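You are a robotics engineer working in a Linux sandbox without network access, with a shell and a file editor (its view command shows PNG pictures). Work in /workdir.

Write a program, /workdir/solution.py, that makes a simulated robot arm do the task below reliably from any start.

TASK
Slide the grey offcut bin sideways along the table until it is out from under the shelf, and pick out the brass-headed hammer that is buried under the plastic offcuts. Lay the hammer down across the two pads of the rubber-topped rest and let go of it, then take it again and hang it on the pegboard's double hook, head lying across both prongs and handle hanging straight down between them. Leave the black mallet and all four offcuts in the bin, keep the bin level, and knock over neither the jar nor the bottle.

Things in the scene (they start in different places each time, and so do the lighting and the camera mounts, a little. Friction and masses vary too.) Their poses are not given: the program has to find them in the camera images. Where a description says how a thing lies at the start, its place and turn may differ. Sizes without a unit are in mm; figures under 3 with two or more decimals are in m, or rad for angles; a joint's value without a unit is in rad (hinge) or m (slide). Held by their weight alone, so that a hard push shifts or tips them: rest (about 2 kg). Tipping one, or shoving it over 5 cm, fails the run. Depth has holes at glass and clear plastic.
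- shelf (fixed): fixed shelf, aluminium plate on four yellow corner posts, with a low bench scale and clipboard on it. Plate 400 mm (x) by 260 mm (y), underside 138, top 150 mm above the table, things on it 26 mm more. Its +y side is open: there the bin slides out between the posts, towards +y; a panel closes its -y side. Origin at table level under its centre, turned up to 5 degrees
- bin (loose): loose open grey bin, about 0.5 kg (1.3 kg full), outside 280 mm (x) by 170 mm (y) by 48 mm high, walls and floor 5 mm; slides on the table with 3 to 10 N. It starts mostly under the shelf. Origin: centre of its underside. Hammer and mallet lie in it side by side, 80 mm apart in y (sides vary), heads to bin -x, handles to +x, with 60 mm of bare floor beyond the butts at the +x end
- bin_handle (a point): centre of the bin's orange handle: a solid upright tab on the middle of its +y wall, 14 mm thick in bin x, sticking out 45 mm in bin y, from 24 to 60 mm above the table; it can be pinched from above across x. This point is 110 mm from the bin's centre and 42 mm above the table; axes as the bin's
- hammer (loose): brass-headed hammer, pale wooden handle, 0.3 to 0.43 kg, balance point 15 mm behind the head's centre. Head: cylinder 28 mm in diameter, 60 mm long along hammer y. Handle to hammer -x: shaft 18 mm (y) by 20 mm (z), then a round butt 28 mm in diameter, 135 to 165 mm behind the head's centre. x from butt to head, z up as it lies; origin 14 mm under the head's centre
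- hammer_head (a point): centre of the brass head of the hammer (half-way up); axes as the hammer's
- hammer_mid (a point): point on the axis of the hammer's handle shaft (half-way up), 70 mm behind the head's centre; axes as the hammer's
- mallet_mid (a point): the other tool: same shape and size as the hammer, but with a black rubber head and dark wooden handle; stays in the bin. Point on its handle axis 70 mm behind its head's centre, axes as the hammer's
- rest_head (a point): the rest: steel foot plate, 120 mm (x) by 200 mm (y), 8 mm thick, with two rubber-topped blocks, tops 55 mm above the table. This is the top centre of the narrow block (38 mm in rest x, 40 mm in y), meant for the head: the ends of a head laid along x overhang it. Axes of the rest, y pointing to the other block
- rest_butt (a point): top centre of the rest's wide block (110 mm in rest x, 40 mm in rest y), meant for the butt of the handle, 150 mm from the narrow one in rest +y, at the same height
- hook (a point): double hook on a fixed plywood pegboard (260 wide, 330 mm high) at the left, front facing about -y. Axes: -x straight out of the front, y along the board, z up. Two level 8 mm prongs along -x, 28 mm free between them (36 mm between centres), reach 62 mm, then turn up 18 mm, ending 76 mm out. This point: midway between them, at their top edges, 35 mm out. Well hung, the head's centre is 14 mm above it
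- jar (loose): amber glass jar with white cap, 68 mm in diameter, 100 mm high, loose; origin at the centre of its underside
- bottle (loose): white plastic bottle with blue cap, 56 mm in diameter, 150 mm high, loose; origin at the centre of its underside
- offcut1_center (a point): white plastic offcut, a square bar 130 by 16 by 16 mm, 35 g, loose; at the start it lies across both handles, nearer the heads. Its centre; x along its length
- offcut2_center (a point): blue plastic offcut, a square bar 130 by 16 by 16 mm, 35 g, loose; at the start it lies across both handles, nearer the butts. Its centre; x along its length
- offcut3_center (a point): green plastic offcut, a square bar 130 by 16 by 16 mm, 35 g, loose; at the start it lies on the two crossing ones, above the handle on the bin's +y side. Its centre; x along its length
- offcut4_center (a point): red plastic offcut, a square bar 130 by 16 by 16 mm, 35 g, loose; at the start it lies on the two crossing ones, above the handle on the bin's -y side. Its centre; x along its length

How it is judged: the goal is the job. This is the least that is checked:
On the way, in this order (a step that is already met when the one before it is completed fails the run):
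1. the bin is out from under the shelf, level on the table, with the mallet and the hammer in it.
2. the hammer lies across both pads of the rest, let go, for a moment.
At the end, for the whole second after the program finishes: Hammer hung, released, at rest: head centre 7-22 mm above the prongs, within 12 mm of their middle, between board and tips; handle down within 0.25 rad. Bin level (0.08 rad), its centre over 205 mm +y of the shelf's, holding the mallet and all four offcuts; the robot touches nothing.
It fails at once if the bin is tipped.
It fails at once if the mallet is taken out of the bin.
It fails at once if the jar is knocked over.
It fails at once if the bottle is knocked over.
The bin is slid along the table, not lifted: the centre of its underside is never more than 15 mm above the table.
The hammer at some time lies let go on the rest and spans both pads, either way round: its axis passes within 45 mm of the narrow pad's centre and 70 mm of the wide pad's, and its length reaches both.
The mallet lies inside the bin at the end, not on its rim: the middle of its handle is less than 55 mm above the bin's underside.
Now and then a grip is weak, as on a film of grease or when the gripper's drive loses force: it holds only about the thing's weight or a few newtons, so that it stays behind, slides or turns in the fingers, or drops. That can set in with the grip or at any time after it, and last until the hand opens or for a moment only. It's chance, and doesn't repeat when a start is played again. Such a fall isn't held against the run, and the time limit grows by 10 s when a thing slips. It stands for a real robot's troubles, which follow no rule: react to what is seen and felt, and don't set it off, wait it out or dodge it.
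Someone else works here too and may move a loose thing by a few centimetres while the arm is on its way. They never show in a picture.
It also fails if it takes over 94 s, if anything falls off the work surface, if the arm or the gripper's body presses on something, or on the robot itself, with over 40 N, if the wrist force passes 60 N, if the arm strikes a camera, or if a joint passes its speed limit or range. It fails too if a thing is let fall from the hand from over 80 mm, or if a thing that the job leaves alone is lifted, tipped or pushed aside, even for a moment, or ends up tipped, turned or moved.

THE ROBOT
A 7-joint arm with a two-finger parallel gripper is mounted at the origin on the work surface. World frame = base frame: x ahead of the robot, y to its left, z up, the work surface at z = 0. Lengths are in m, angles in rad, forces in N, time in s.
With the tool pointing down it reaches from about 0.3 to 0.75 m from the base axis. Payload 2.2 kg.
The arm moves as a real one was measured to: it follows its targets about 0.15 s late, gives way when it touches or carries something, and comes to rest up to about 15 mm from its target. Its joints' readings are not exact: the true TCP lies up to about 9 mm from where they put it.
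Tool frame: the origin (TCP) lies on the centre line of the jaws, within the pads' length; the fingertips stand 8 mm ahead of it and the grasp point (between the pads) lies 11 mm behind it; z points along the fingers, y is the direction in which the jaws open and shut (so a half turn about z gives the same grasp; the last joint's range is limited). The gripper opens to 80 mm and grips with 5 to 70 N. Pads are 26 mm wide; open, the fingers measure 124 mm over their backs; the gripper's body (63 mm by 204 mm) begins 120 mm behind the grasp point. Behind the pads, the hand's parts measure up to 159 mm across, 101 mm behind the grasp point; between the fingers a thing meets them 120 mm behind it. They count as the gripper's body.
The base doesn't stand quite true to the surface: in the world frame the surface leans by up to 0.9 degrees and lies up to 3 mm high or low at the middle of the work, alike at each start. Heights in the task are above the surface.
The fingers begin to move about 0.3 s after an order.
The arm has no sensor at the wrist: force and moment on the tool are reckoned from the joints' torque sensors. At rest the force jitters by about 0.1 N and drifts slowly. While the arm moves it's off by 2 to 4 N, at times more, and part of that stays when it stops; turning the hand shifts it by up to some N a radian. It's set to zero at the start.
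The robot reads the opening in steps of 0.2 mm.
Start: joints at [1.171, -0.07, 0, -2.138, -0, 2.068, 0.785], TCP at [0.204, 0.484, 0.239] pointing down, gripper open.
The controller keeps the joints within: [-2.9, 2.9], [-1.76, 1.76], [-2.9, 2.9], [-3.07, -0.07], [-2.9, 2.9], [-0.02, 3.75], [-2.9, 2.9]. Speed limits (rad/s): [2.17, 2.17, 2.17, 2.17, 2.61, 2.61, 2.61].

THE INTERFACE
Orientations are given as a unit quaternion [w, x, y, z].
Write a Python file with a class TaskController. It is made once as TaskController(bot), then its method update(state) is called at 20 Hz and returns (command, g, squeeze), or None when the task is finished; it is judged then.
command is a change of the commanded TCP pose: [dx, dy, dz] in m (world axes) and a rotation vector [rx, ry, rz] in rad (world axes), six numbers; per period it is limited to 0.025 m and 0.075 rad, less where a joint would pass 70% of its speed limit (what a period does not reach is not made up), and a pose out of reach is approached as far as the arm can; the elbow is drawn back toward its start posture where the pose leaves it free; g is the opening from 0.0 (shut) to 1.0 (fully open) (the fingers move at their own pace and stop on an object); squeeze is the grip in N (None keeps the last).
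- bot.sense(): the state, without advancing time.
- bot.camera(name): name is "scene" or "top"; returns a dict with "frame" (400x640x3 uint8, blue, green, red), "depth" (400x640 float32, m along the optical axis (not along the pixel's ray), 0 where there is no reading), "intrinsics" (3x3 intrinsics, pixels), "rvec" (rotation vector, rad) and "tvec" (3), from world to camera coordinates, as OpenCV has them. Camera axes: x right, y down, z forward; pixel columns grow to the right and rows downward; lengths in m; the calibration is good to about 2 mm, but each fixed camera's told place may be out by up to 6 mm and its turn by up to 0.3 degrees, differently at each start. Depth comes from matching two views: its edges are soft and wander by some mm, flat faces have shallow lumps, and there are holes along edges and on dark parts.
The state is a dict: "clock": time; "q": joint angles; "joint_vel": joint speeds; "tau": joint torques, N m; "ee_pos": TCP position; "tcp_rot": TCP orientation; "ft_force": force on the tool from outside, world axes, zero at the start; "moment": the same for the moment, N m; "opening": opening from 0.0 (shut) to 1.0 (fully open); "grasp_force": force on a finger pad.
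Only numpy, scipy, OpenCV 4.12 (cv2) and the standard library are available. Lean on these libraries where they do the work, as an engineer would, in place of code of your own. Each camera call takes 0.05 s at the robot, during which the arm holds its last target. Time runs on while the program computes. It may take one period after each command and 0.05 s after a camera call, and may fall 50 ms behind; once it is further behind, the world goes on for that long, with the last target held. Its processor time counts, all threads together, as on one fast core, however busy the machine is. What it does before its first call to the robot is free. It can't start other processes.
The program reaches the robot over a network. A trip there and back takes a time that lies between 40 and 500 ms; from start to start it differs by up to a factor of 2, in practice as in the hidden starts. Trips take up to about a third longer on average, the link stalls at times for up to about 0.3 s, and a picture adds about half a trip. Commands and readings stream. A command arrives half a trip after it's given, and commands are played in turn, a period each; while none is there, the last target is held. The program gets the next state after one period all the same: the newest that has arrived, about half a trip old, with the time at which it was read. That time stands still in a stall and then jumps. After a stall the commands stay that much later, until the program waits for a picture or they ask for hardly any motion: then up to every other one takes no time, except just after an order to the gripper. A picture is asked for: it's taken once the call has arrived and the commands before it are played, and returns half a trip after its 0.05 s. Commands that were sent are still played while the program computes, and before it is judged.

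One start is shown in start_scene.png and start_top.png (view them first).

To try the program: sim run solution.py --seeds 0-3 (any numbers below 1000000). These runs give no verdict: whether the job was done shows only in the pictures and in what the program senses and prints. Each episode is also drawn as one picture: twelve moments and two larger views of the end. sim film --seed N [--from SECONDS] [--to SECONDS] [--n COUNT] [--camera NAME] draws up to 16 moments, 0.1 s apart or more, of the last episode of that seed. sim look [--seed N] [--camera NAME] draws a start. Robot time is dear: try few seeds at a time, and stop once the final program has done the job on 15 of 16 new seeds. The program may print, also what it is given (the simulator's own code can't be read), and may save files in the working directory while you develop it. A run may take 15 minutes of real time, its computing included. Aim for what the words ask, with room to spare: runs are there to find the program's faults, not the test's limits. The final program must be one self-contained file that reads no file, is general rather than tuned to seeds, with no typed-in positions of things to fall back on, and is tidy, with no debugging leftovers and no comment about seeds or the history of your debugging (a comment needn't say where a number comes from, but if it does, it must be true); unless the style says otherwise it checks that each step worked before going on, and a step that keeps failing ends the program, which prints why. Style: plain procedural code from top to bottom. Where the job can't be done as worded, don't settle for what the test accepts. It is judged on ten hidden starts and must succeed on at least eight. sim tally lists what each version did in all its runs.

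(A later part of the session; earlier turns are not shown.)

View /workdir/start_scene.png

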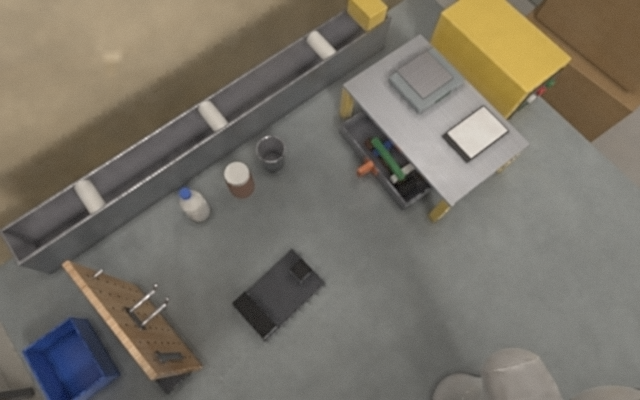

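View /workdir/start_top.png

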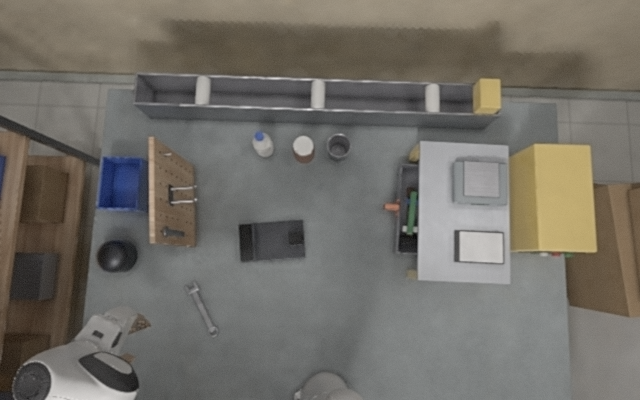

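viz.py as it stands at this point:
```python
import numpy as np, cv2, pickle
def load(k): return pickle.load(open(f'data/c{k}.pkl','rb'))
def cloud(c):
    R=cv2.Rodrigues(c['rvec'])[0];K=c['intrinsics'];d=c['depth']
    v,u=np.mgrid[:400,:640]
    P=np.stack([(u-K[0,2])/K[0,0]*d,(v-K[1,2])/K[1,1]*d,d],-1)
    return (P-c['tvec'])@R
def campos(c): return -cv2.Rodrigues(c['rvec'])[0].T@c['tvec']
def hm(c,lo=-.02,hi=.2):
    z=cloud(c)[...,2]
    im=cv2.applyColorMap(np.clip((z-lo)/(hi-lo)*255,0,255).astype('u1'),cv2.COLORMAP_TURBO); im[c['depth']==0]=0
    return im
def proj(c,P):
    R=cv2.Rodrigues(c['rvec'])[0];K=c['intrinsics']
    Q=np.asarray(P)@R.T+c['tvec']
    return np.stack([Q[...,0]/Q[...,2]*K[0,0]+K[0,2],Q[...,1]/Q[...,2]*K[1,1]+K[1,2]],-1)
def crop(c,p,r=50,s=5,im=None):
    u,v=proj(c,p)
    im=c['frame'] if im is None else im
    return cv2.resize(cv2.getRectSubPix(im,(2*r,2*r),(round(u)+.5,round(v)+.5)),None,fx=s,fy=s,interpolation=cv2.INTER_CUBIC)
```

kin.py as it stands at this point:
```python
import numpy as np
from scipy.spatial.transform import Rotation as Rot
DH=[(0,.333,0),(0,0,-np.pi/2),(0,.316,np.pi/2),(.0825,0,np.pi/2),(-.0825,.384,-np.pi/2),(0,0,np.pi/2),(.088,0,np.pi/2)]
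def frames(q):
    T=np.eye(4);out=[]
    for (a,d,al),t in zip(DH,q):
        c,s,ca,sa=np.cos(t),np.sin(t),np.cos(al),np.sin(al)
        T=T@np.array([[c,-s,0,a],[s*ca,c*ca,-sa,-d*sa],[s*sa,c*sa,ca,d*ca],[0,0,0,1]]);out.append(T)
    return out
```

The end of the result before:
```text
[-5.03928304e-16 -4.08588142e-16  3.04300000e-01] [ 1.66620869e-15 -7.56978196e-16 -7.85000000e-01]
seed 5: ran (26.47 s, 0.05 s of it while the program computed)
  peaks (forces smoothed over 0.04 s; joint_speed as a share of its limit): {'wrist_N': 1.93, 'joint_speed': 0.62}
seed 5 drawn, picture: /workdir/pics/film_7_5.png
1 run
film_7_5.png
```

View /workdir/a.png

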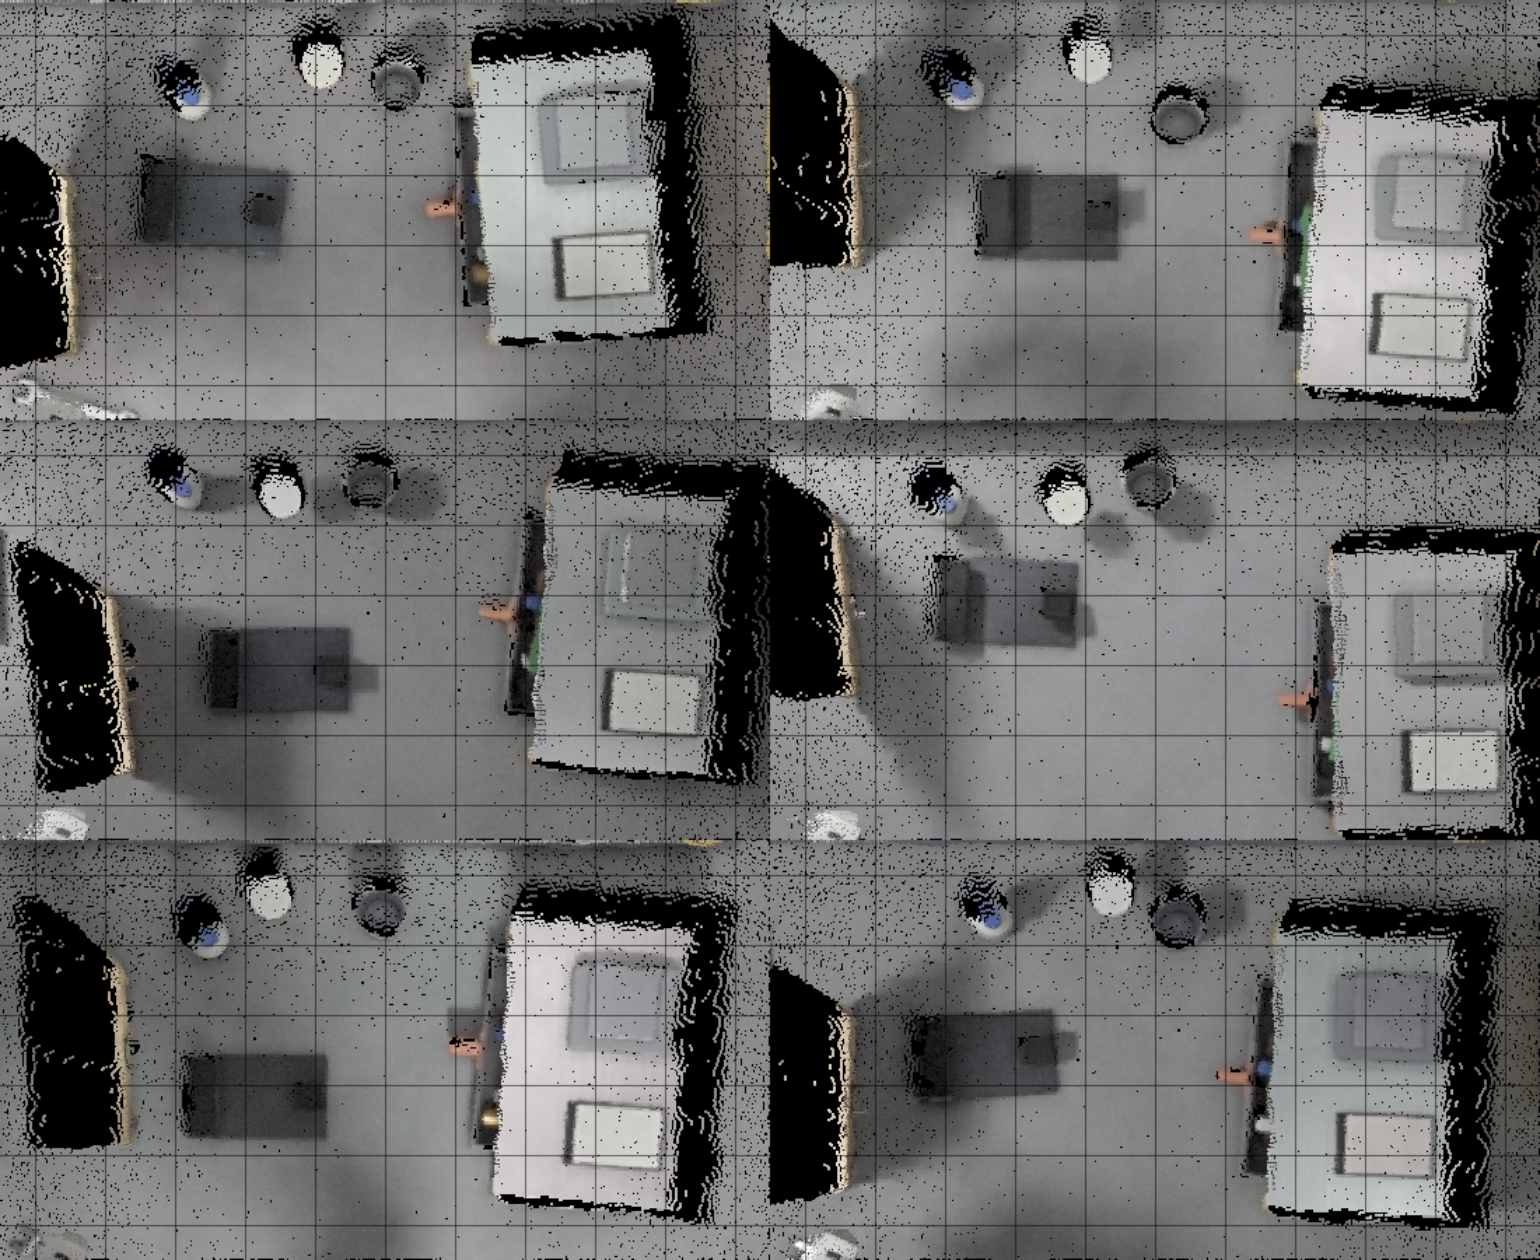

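```bash
cd /workdir; python3 -c "
from viz import *;from kin import *
log,pics=pickle.load(open('ex1.pkl','rb'))
for i,(st,p,r,g) in enumerate(log):
  if i%4==0:
    e=(Rot.from_quat(st['tcp_rot'],scalar_first=True)*Rot.from_quat(r).inv()).as_rotvec()
    print(i,'%.2f'%st['clock'],p.round(3),((st['ee_pos']-p)*1000).round(1),e.round(3),st['ft_force'].round(1),g,round(st['opening'],2),st['q'].round(2) if i%20==0 else '')
ims=[]
for p in pics:
  ims.append(np.hstack([crop(p[n],p['st']['ee_pos']+[0,0,.03],66,3) for n in ('top','scene')]))
cv2.imwrite('a.png',np.vstack([np.hstack((ims+ims)[i*2:i*2+2]) for i in range(4)]))
cv2.imwrite('b.png',np.vstack([np.hstack([p[n]['frame'] for n in ('top','scene')]) for p in (pics[1],pics[4],pics[5],pics[6])]))
"
```

View /workdir/a.png

View /workdir/b.png

View /workdir/pics/film_7_5.png

```text
0 0.00 [0.204 0.484 0.238] [0. 0. 0.] [0. 0. 0.] [0. 0. 0.] 1.0 1.0 [ 1.17 -0.07  0.   -2.14  0.    2.07  0.78]
4 0.40 [0.21  0.467 0.238] [-6.1 16.2 -0.6] [-0.     0.    -0.019] [ 0.1 -0.1 -0. ] 1.0 1.0 
8 0.60 [0.226 0.425 0.24 ] [-15.9  49.3  -5. ] [-0.007  0.004 -0.065] [-1.2  1.8 -1.1] 1.0 1.0 
12 0.80 [0.249 0.366 0.242] [-14.7  67.3  -7. ] [-0.013  0.008 -0.098] [ 0.3  1.  -0.8] 1.0 1.0 
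16 1.00 [0.273 0.3   0.244] [-14.   71.5  -4.7] [-0.011  0.009 -0.115] [ 0.3 -0.4  1.9] 1.0 1.0 
20 1.20 [0.297 0.236 0.247] [-13.   65.4  -3.5] [-0.008  0.01  -0.117] [ 1.   0.1 -0.1] 1.0 1.0 [ 1.02 -0.41 -0.19 -2.46 -0.08  2.04  0.32]
24 1.40 [0.317 0.185 0.249] [-10.   51.7  -2.6] [-0.001  0.009 -0.104] [ 0.5 -1.4 -0.3] 1.0 1.0 
28 1.60 [0.328 0.154 0.25 ] [-4.5 31.2 -1.3] [ 0.009  0.006 -0.075] [ 1.2 -1.7  0.5] 1.0 1.0 
32 1.80 [0.333 0.146 0.248] [-0.2 12.2  2.2] [ 0.017  0.001 -0.037] [ 0.1 -1.1  0.1] 1.0 1.0 
36 2.00 [0.354 0.116 0.232] [-19.8  32.8  15.6] [ 0.015  0.004 -0.021] [-0.6  0.3  0.2] 1.0 1.0 
40 2.20 [0.389 0.068 0.207] [-40.2  48.2  28.9] [ 0.006  0.013 -0.02 ] [-1.4  1.5 -0.3] 1.0 1.0 [ 0.72 -0.59 -0.37 -2.6  -0.22  2.02 -0.26]
44 2.40 [0.43  0.011 0.178] [-47.8  54.   31.5] [ 0.019  0.007 -0.024] [-0.3 -1.3  0.8] 1.0 1.0 
48 2.60 [ 0.469 -0.044  0.149] [-48.7  50.1  30.8] [ 0.017 -0.007 -0.021] [ 0.6 -1.5  0.5] 1.0 1.0 
52 2.80 [ 0.499 -0.084  0.128] [-40.6  38.3  26.8] [ 0.016 -0.01  -0.019] [-0.2 -1.8  0.8] 1.0 1.0 
56 3.00 [ 0.51 -0.1   0.12] [-22.   14.8  12.9] [ 0.006 -0.002 -0.017] [ 1.1 -2.  -0.4] 1.0 1.0 
60 3.20 [ 0.51 -0.1   0.12] [-7.2 -2.6 -1.2] [-0.009  0.013 -0.013] [ 0.6 -2.5 -0.5] 1.0 1.0 [ 0.43  0.08 -0.63 -2.31  0.05  2.36 -1.  ]
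64 3.40 [ 0.51 -0.1   0.12] [-4.  -0.4 -2.8] [-0.011  0.015 -0.008] [-0.4 -1.5 -0.2] 1.0 1.0 
68 3.60 [ 0.51 -0.1   0.12] [-3.7 -1.1 -3.1] [-0.008  0.015 -0.01 ] [-0.6 -1.5 -0.8] 1.0 1.0 
72 3.80 [ 0.51 -0.1   0.12] [-3.3 -0.5 -3.5] [-0.005  0.015 -0.01 ] [-0.5 -2.3 -0.5] 1.0 1.0 
76 4.00 [ 0.51 -0.1   0.12] [-3.  -0.1 -3.7] [-0.003  0.014 -0.01 ] [-0.8 -2.4 -0.1] 1.0 1.0 
80 4.48 [ 0.51  -0.087  0.115] [ -2.6 -12.1   1.3] [ 0.002  0.014 -0.01 ] [-0.3 -2.   0.7] 0.5 1.0 [ 0.24  0.09 -0.43 -2.3   0.05  2.36 -1.01]
84 4.68 [ 0.51  -0.063  0.105] [ -1.7 -22.8   9.3] [0.005 0.017 0.012] [ 0.9 -2.2  0.5] 0.5 0.97 
88 4.88 [ 0.51 -0.05  0.1 ] [-4.  -8.4  6.4] [0.008 0.023 0.022] [-1.2 -0.5 -0.3] 0.5 0.73 
92 5.08 [ 0.51 -0.05  0.1 ] [-4.2  4.   0.4] [0.008 0.022 0.022] [0.6 0.7 0.7] 0.5 0.52 
96 5.28 [ 0.51 -0.05  0.1 ] [-4.   0.6  0.2] [0.009 0.021 0.015] [ 0.8 -1.1  1.1] 0.5 0.5 
100 5.48 [ 0.51 -0.05  0.1 ] [-3.9  1.4 -0.1] [0.011 0.021 0.016] [ 1.1 -2.  -0.4] 0.5 0.5 [ 0.17  0.1  -0.27 -2.33  0.05  2.4  -0.94]
104 5.68 [ 0.51 -0.05  0.1 ] [-3.8  1.9 -0.2] [0.013 0.02  0.016] [ 1.4 -2.3 -0.2] 0.5 0.5 
108 5.88 [ 0.51 -0.05  0.1 ] [-3.7  2.  -0.4] [0.014 0.02  0.016] [ 1.4 -2.3  0.1] 0.5 0.5 
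112 6.31 [ 0.514 -0.05   0.1  ] [-7.3  2.4 -0.5] [0.016 0.019 0.015] [ 1.3 -2.  -0.1] 0.5 0.5 
116 6.51 [ 0.514 -0.05   0.1  ] [-6.2  3.1 -0.3] [0.016 0.016 0.016] [ 1.2 -0.7  0.2] 0.5 0.5 
120 6.71 [ 0.514 -0.05   0.1  ] [-6.2  3.1 -0.4] [0.018 0.015 0.015] [ 1.5 -1.2  0.3] 0.5 0.5 [ 0.09  0.1  -0.19 -2.33  0.05  2.4  -0.94]
124 6.91 [ 0.518 -0.05   0.1  ] [-10.2   3.4  -0.5] [0.019 0.015 0.015] [ 1.2 -1.4  0.2] 0.5 0.5 
128 7.11 [ 0.518 -0.05   0.1  ] [-7.5  3.7  1. ] [0.019 0.011 0.015] [ 0.5 -1.4 -0.2] 0.5 0.5 
132 7.31 [ 0.518 -0.05   0.1  ] [-6.4  3.7  0.9] [0.02  0.01  0.015] [-0.7 -2.4 -0.7] 0.5 0.5 
136 7.51 [ 0.518 -0.05   0.1  ] [-6.5  3.6  0.6] [0.02  0.011 0.015] [-0.5 -2.  -0.5] 0.5 0.5 
140 7.71 [ 0.518 -0.046  0.1  ] [-6.4  0.3  0.6] [0.02  0.011 0.014] [-0.9 -3.2 -0.6] 0.5 0.5 [ 0.04  0.1  -0.14 -2.32  0.05  2.4  -0.93]
144 7.91 [ 0.518 -0.046  0.1  ] [-6.   4.5  0.5] [0.019 0.011 0.015] [-0.7 -1.7 -0.4] 0.5 0.5 
148 8.11 [ 0.518 -0.046  0.1  ] [-6.2  3.4  0.5] [0.019 0.012 0.014] [-0.3 -0.8  0.1] 0.5 0.5 
152 8.31 [ 0.518 -0.042  0.1  ] [-6.2 -0.6  0.4] [0.019 0.012 0.014] [-0.5 -0.8  0.2] 0.5 0.5 
156 8.51 [ 0.518 -0.042  0.1  ] [-5.9  2.8  0.4] [0.019 0.012 0.015] [ 0.6 -0.7  0.1] 0.5 0.5 
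160 8.71 [ 0.518 -0.042  0.1  ] [-5.9  4.1  0.3] [0.019 0.012 0.015] [ 0.8 -1.   0.5] 0.5 0.5 [ 0.01  0.1  -0.09 -2.32  0.04  2.4  -0.91]
164 8.91 [ 0.518 -0.042  0.1  ] [-6.   3.1  0.3] [0.019 0.012 0.014] [-0.2 -1.5  0.6] 0.5 0.5 
168 9.11 [ 0.518 -0.042  0.104] [-5.6  3.4 -3.5] [0.019 0.012 0.014] [ 0.  -0.5  0.5] 0.5 0.5 
172 9.31 [ 0.518 -0.042  0.104] [-3.2  3.1 -1.6] [0.018 0.007 0.015] [ 0.3 -1.   1.8] 0.5 0.5 
176 9.51 [ 0.518 -0.042  0.104] [-3.2  3.1 -1.7] [0.018 0.007 0.015] [ 0.3 -1.3  1.6] 0.5 0.5 
180 9.71 [ 0.518 -0.042  0.108] [-3.2  3.1 -5.7] [0.018 0.007 0.015] [ 0.4 -1.   1.7] 0.5 0.5 [-0.01  0.1  -0.07 -2.31  0.04  2.4  -0.91]
184 9.91 [ 0.518 -0.042  0.108] [-1.3  2.9 -4.3] [0.017 0.004 0.015] [ 0.1 -1.2  0.7] 0.5 0.5 
188 10.11 [ 0.518 -0.042  0.108] [-0.4  2.9 -3.6] [0.017 0.002 0.015] [ 0.9 -1.3 -0.2] 0.5 0.5 
192 10.31 [ 0.518 -0.042  0.108] [-0.4  2.9 -3.6] [0.017 0.002 0.015] [ 0.7 -1.6 -0.2] 0.5 0.5 
196 10.51 [ 0.532 -0.043  0.11 ] [-14.6   4.1  -5.3] [0.017 0.002 0.015] [ 0.5 -0.9 -0.9] 0 0.5 
200 10.71 [ 0.564 -0.046  0.114] [-33.3   5.9  -2. ] [ 0.015 -0.018  0.015] [-0.8 -1.3  0.4] 0 0.46 [-0.03  0.11 -0.05 -2.28  0.03  2.4  -0.91]
204 10.91 [ 0.596 -0.049  0.118] [-33.1   5.7   1.6] [ 0.012 -0.037  0.016] [-1.7 -1.8  0.3] 0 0.23 
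208 11.11 [ 0.61 -0.05  0.12] [-14.8   3.6   0.8] [ 0.009 -0.035  0.016] [ 0.6 -0.4 -0.5] 0 0.02 
212 11.31 [ 0.61 -0.05  0.12] [ 1.7  1.8 -1.5] [ 0.009 -0.026  0.016] [ 1.2 -0.6 -0.4] 0 0.0 
216 11.51 [ 0.61 -0.05  0.12] [ 2.1  1.8 -2.4] [ 0.01  -0.021  0.016] [-0.  -0.6 -0.4] 0 0.0 
220 11.71 [ 0.61 -0.05  0.12] [ 2.1  2.  -2.3] [ 0.011 -0.021  0.016] [ 0.2 -0.3 -0.2] 0 0.0 [-0.05  0.31 -0.04 -1.97  0.03  2.3  -0.91]
224 11.91 [ 0.61 -0.05  0.12] [ 2.1  2.1 -2.3] [ 0.012 -0.021  0.016] [-0.2 -0.7 -0.4] 0 0.0 
228 12.11 [ 0.61 -0.05  0.12] [ 2.1  2.2 -2.3] [ 0.012 -0.021  0.016] [ 0.2 -0.5 -0.3] 0 0.0 
232 12.53 [ 0.606 -0.049  0.121] [ 6.3  1.2 -3.1] [ 0.012 -0.021  0.074] [-0.4 -0.8 -0. ] 1 0.0 
236 12.73 [ 0.595 -0.046  0.123] [16.5 -1.6 -5.4] [ 0.012 -0.018  0.179] [-0.4 -0.6  0. ] 1 0.04 
240 12.93 [ 0.579 -0.041  0.126] [26.1 -4.2 -8.8] [ 0.013 -0.011  0.263] [ 1.8 -1.2 -0.3] 1 0.27 [-0.05  0.3  -0.03 -1.99  0.03  2.3  -0.7 ]
244 13.13 [ 0.56  -0.036  0.129] [28.  -2.8 -9. ] [ 0.015 -0.002  0.316] [ 1.1 -1.4 -1.1] 1 0.52 
248 13.33 [ 0.541 -0.031  0.133] [25.7 -2.6 -7.6] [0.017 0.007 0.331] [ 1.8 -0.7 -0.4] 1 0.77 
252 13.53 [ 0.523 -0.026  0.136] [21.4 -2.  -6.7] [0.018 0.016 0.311] [ 1.5  0.  -0.6] 1 0.98 
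256 13.73 [ 0.509 -0.022  0.138] [15.5 -1.1 -5.5] [0.017 0.024 0.256] [ 2.5 -1.6 -0.8] 1 1.0 
260 13.93 [ 0.501 -0.02   0.14 ] [ 8.2 -0.4 -3.9] [0.014 0.026 0.165] [ 2.9 -0.9  1.3] 1 1.0 [ 0.02  0.04 -0.07 -2.29  0.02  2.3   0.55]
264 14.13 [ 0.5  -0.02  0.14] [ 0.6  0.6 -2.1] [0.013 0.025 0.055] [ 2.  -0.4  0.1] 1 1.0 
268 14.33 [ 0.5  -0.02  0.14] [-1.1  0.7 -1.5] [0.013 0.022 0.021] [ 3.2 -0.9 -0.6] 1 1.0 
272 14.53 [ 0.5  -0.02  0.14] [-1.   0.7 -1.6] [0.012 0.021 0.016] [ 2.5 -0.9 -0.6] 1 1.0 
276 14.73 [ 0.5  -0.02  0.14] [-0.9  1.  -1.6] [0.012 0.021 0.016] [ 2.5 -1.  -0.7] 1 1.0 
280 14.93 [ 0.5  -0.02  0.14] [-0.9  1.5 -1.6] [0.012 0.021 0.016] [ 1.9 -1.2  0.2] 1 1.0 [ 0.02  0.   -0.07 -2.33  0.02  2.31  0.72]
284 15.36 [ 0.5   -0.019  0.14 ] [-0.9  1.  -1.9] [0.009 0.025 0.008] [ 1.3 -1.   0.2] 1 1.0 
288 15.56 [ 0.5   -0.011  0.143] [-0.2 -6.  -4.8] [-0.02   0.049 -0.057] [ 1.8 -1.5  0.4] 1 1.0 
292 15.76 [0.5   0.002 0.148] [  0.9 -15.   -8.5] [-0.063  0.077 -0.134] [ 2.5 -1.3 -0.2] 1 1.0 
296 15.96 [0.5   0.021 0.154] [  0.8 -20.7 -10.3] [-0.08   0.099 -0.182] [ 2.7 -1.8 -0.4] 1 1.0 
300 16.16 [0.5   0.042 0.162] [ -0.2 -24.2 -11.1] [-0.088  0.115 -0.213] [ 1.9 -3.1 -0. ] 1 1.0 [ 0.03 -0.08 -0.06 -2.43  0.24  2.41  0.26]
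304 16.36 [0.5   0.065 0.17 ] [ -1.2 -24.5 -11.5] [-0.092  0.123 -0.227] [ 0.9 -2.  -0.1] 1 1.0 
308 16.56 [0.5   0.088 0.178] [  2.5 -27.8 -12.3] [-0.099  0.106 -0.236] [ 1.8 -1.9 -0.3] 1 1.0 
312 16.76 [0.5   0.109 0.186] [ -0.6 -27.7 -14. ] [-0.103  0.094 -0.23 ] [-0.8 -5.3  1.6] 1 1.0 
316 16.96 [0.5   0.128 0.192] [ -4.2 -24.   -9.1] [-0.092  0.079 -0.203] [-0.2 -3.2 -0.6] 1 1.0 
320 17.16 [0.5   0.141 0.197] [ -4.  -18.5  -7. ] [-0.077  0.061 -0.16 ] [ 0.8 -3.1  0.4] 1 1.0 [ 0.12 -0.07 -0.17 -2.39  0.84  2.19 -1.13]
324 17.36 [0.5   0.149 0.2  ] [ -2.6 -10.7  -6.9] [-0.058  0.038 -0.1  ] [ 0.2 -3.   0.4] 1 1.0 
328 17.56 [0.5   0.15  0.196] [-1.5 -4.1 -1.7] [-0.035  0.012 -0.036] [ 0.4 -4.6 -0.6] 1 1.0 
332 17.76 [0.5   0.15  0.172] [-1.3 -4.1 20.3] [-0.028  0.003 -0.017] [-0.  -3.8 -0.3] 1 1.0 
336 17.96 [0.5   0.15  0.138] [-5.  -1.9 33.7] [-0.014  0.014 -0.001] [ 0.2 -2.5  0.5] 1 1.0 
340 18.16 [0.5   0.15  0.114] [-7.8 -1.  23.6] [-0.004  0.025  0.008] [-0.6 -4.1  0.6] 1 1.0 [ 0.08  0.13 -0.14 -2.31  0.96  2.08 -1.49]
344 18.36 [0.5  0.15 0.11] [-9.  -0.3  0.6] [-0.003  0.029  0.01 ] [-0.1 -2.4 -1. ] 1 1.0 
348 18.56 [0.5  0.15 0.11] [-7.7 -0.1 -2.6] [-0.001  0.026  0.01 ] [ 0.  -3.5  0.7] 1 1.0 
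352 18.76 [0.5  0.15 0.11] [-6.   0.2 -1.2] [0.002 0.023 0.009] [-0.4 -4.   0.2] 1 1.0 
356 18.96 [0.5  0.15 0.11] [-5.8  0.5 -0.9] [0.004 0.023 0.008] [-0.3 -3.5  0.5] 1 1.0 
360 19.16 [0.5  0.15 0.11] [-5.4  0.8 -0.7] [0.005 0.022 0.007] [-0.9 -3.7  0.8] 1 1.0 [ 0.    0.2  -0.06 -2.3   1.    2.12 -1.55]
364 19.58 [0.5   0.151 0.115] [-4.9 -0.4 -5.1] [0.008 0.021 0.006] [ 0.  -3.9  0.7] 1 1.0 
368 19.78 [0.5   0.161 0.147] [ -3.4  -8.  -34.7] [0.009 0.015 0.009] [ 0.3 -4.4 -0.6] 1 1.0 
372 19.98 [0.5   0.175 0.195] [  6.9 -12.3 -55.2] [ 0.009 -0.015  0.007] [ 0.4 -4.8 -1.9] 1 1.0 
376 20.18 [0.5   0.189 0.243] [ 10.1 -11.  -48.6] [ 0.011 -0.027  0.003] [ 0.5 -3.9 -0.1] 1 1.0 
380 20.38 [0.5   0.199 0.275] [  7.5  -7.2 -28.5] [ 0.012 -0.033  0.   ] [ 0.2 -4.3  0.6] 1 1.0 [-0.01 -0.05  0.02 -2.27  0.92  2.03 -1.3 ]
384 20.58 [0.5  0.2  0.28] [ 5.2 -0.2 -2.9] [ 0.009 -0.044  0.009] [ 0.6 -3.2  1. ] 1 1.0 
388 20.78 [0.5  0.2  0.28] [ 4.4  0.4 -0.1] [ 0.005 -0.11   0.076] [-0.2 -4.  -0.2] 1 1.0 
392 20.98 [0.5  0.2  0.28] [ 4.3  0.2 -0.5] [ 0.003 -0.179  0.145] [-0.6 -3.9  1. ] 1 1.0 
396 21.18 [0.5  0.2  0.28] [ 4.2  0.1 -0.6] [ 0.002 -0.227  0.194] [ 0.4 -4.3  0.5] 1 1.0 
400 21.38 [0.5  0.2  0.28] [ 4.   0.  -0.8] [ 0.001 -0.25   0.218] [ 1.6 -3.2  0.2] 1 1.0 [-0.   -0.1   0.03 -2.25  0.9   2.   -0.68]
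404 21.58 [0.5  0.2  0.28] [ 3.9 -0.  -0.9] [ 0.    -0.249  0.218] [ 0.9 -3.1  0.9] 1 1.0 
408 21.78 [0.5  0.2  0.28] [ 3.8 -0.1 -1.1] [-0.    -0.222  0.192] [ 2.  -2.7  1. ] 1 1.0 
412 21.98 [0.5  0.2  0.28] [ 3.6 -0.1 -1.2] [-0.    -0.171  0.141] [ 2.8 -3.9 -0.6] 1 1.0 
416 22.18 [0.5  0.2  0.28] [ 3.5  0.  -1.3] [ 0.    -0.094  0.065] [ 2.7 -3.3 -0.2] 1 1.0 
420 22.38 [0.5   0.203 0.28 ] [ 3.4 -2.8 -1.3] [ 0.001 -0.081  0.053] [ 3.2 -3.7  0.8] 1 1.0 [ 0.   -0.1   0.02 -2.25  0.89  2.    0.33]
424 22.58 [0.5   0.211 0.28 ] [ 2.2 -8.1 -1.3] [ 0.    -0.144  0.121] [ 1.7 -4.3  0.2] 1 1.0 
428 22.78 [0.5   0.223 0.28 ] [ -1.2 -11.5  -1.3] [ 0.001 -0.194  0.188] [ 2.4 -3.7  1. ] 1 1.0 
432 22.98 [0.5   0.236 0.28 ] [ -5.7 -14.2  -1.3] [ 0.003 -0.219  0.234] [ 3.2 -4.2 -1.5] 1 1.0 
436 23.18 [0.5  0.25 0.28] [ -7.7 -15.5  -1.4] [-0.003 -0.226  0.251] [ 3.  -5.3 -0.8] 1 1.0 
440 23.38 [0.5   0.263 0.28 ] [ -8.9 -15.2  -1.7] [-0.01  -0.211  0.239] [ 2.6 -5.7  0.4] 1 1.0 [ 0.08 -0.1   0.05 -2.24  0.89  2.03  1.37]
444 23.58 [0.5   0.273 0.28 ] [ -9.1 -13.   -2. ] [-0.012 -0.17   0.2  ] [ 1.8 -5.8 -0.7] 1 1.0 
448 23.78 [0.5   0.279 0.28 ] [-9.  -9.2 -2.3] [-0.013 -0.105  0.136] [ 3.3 -6.  -2.1] 1 1.0 
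452 23.98 [0.5  0.28 0.28] [-8.8 -4.7 -2.5] [-0.013 -0.027  0.058] [ 2.4 -5.3 -2.7] 1 1.0 
456 24.18 [0.5  0.28 0.28] [-8.5 -3.8 -2.7] [-0.014 -0.003  0.032] [ 1.7 -6.7 -0.8] 1 1.0 
460 24.38 [0.5  0.28 0.28] [-8.4 -3.7 -2.7] [-0.014 -0.     0.028] [ 1.4 -6.5 -1.6] 1 1.0 [ 0.13 -0.09  0.07 -2.23  0.91  2.08  2.03]
464 24.58 [0.5  0.28 0.28] [-8.3 -3.6 -2.6] [-0.013  0.     0.028] [ 1.3 -6.4 -1.9] 1 1.0 
468 24.78 [0.5  0.28 0.28] [-8.3 -3.5 -2.6] [-0.013  0.     0.028] [ 1.3 -6.4 -1.9] 1 1.0
```

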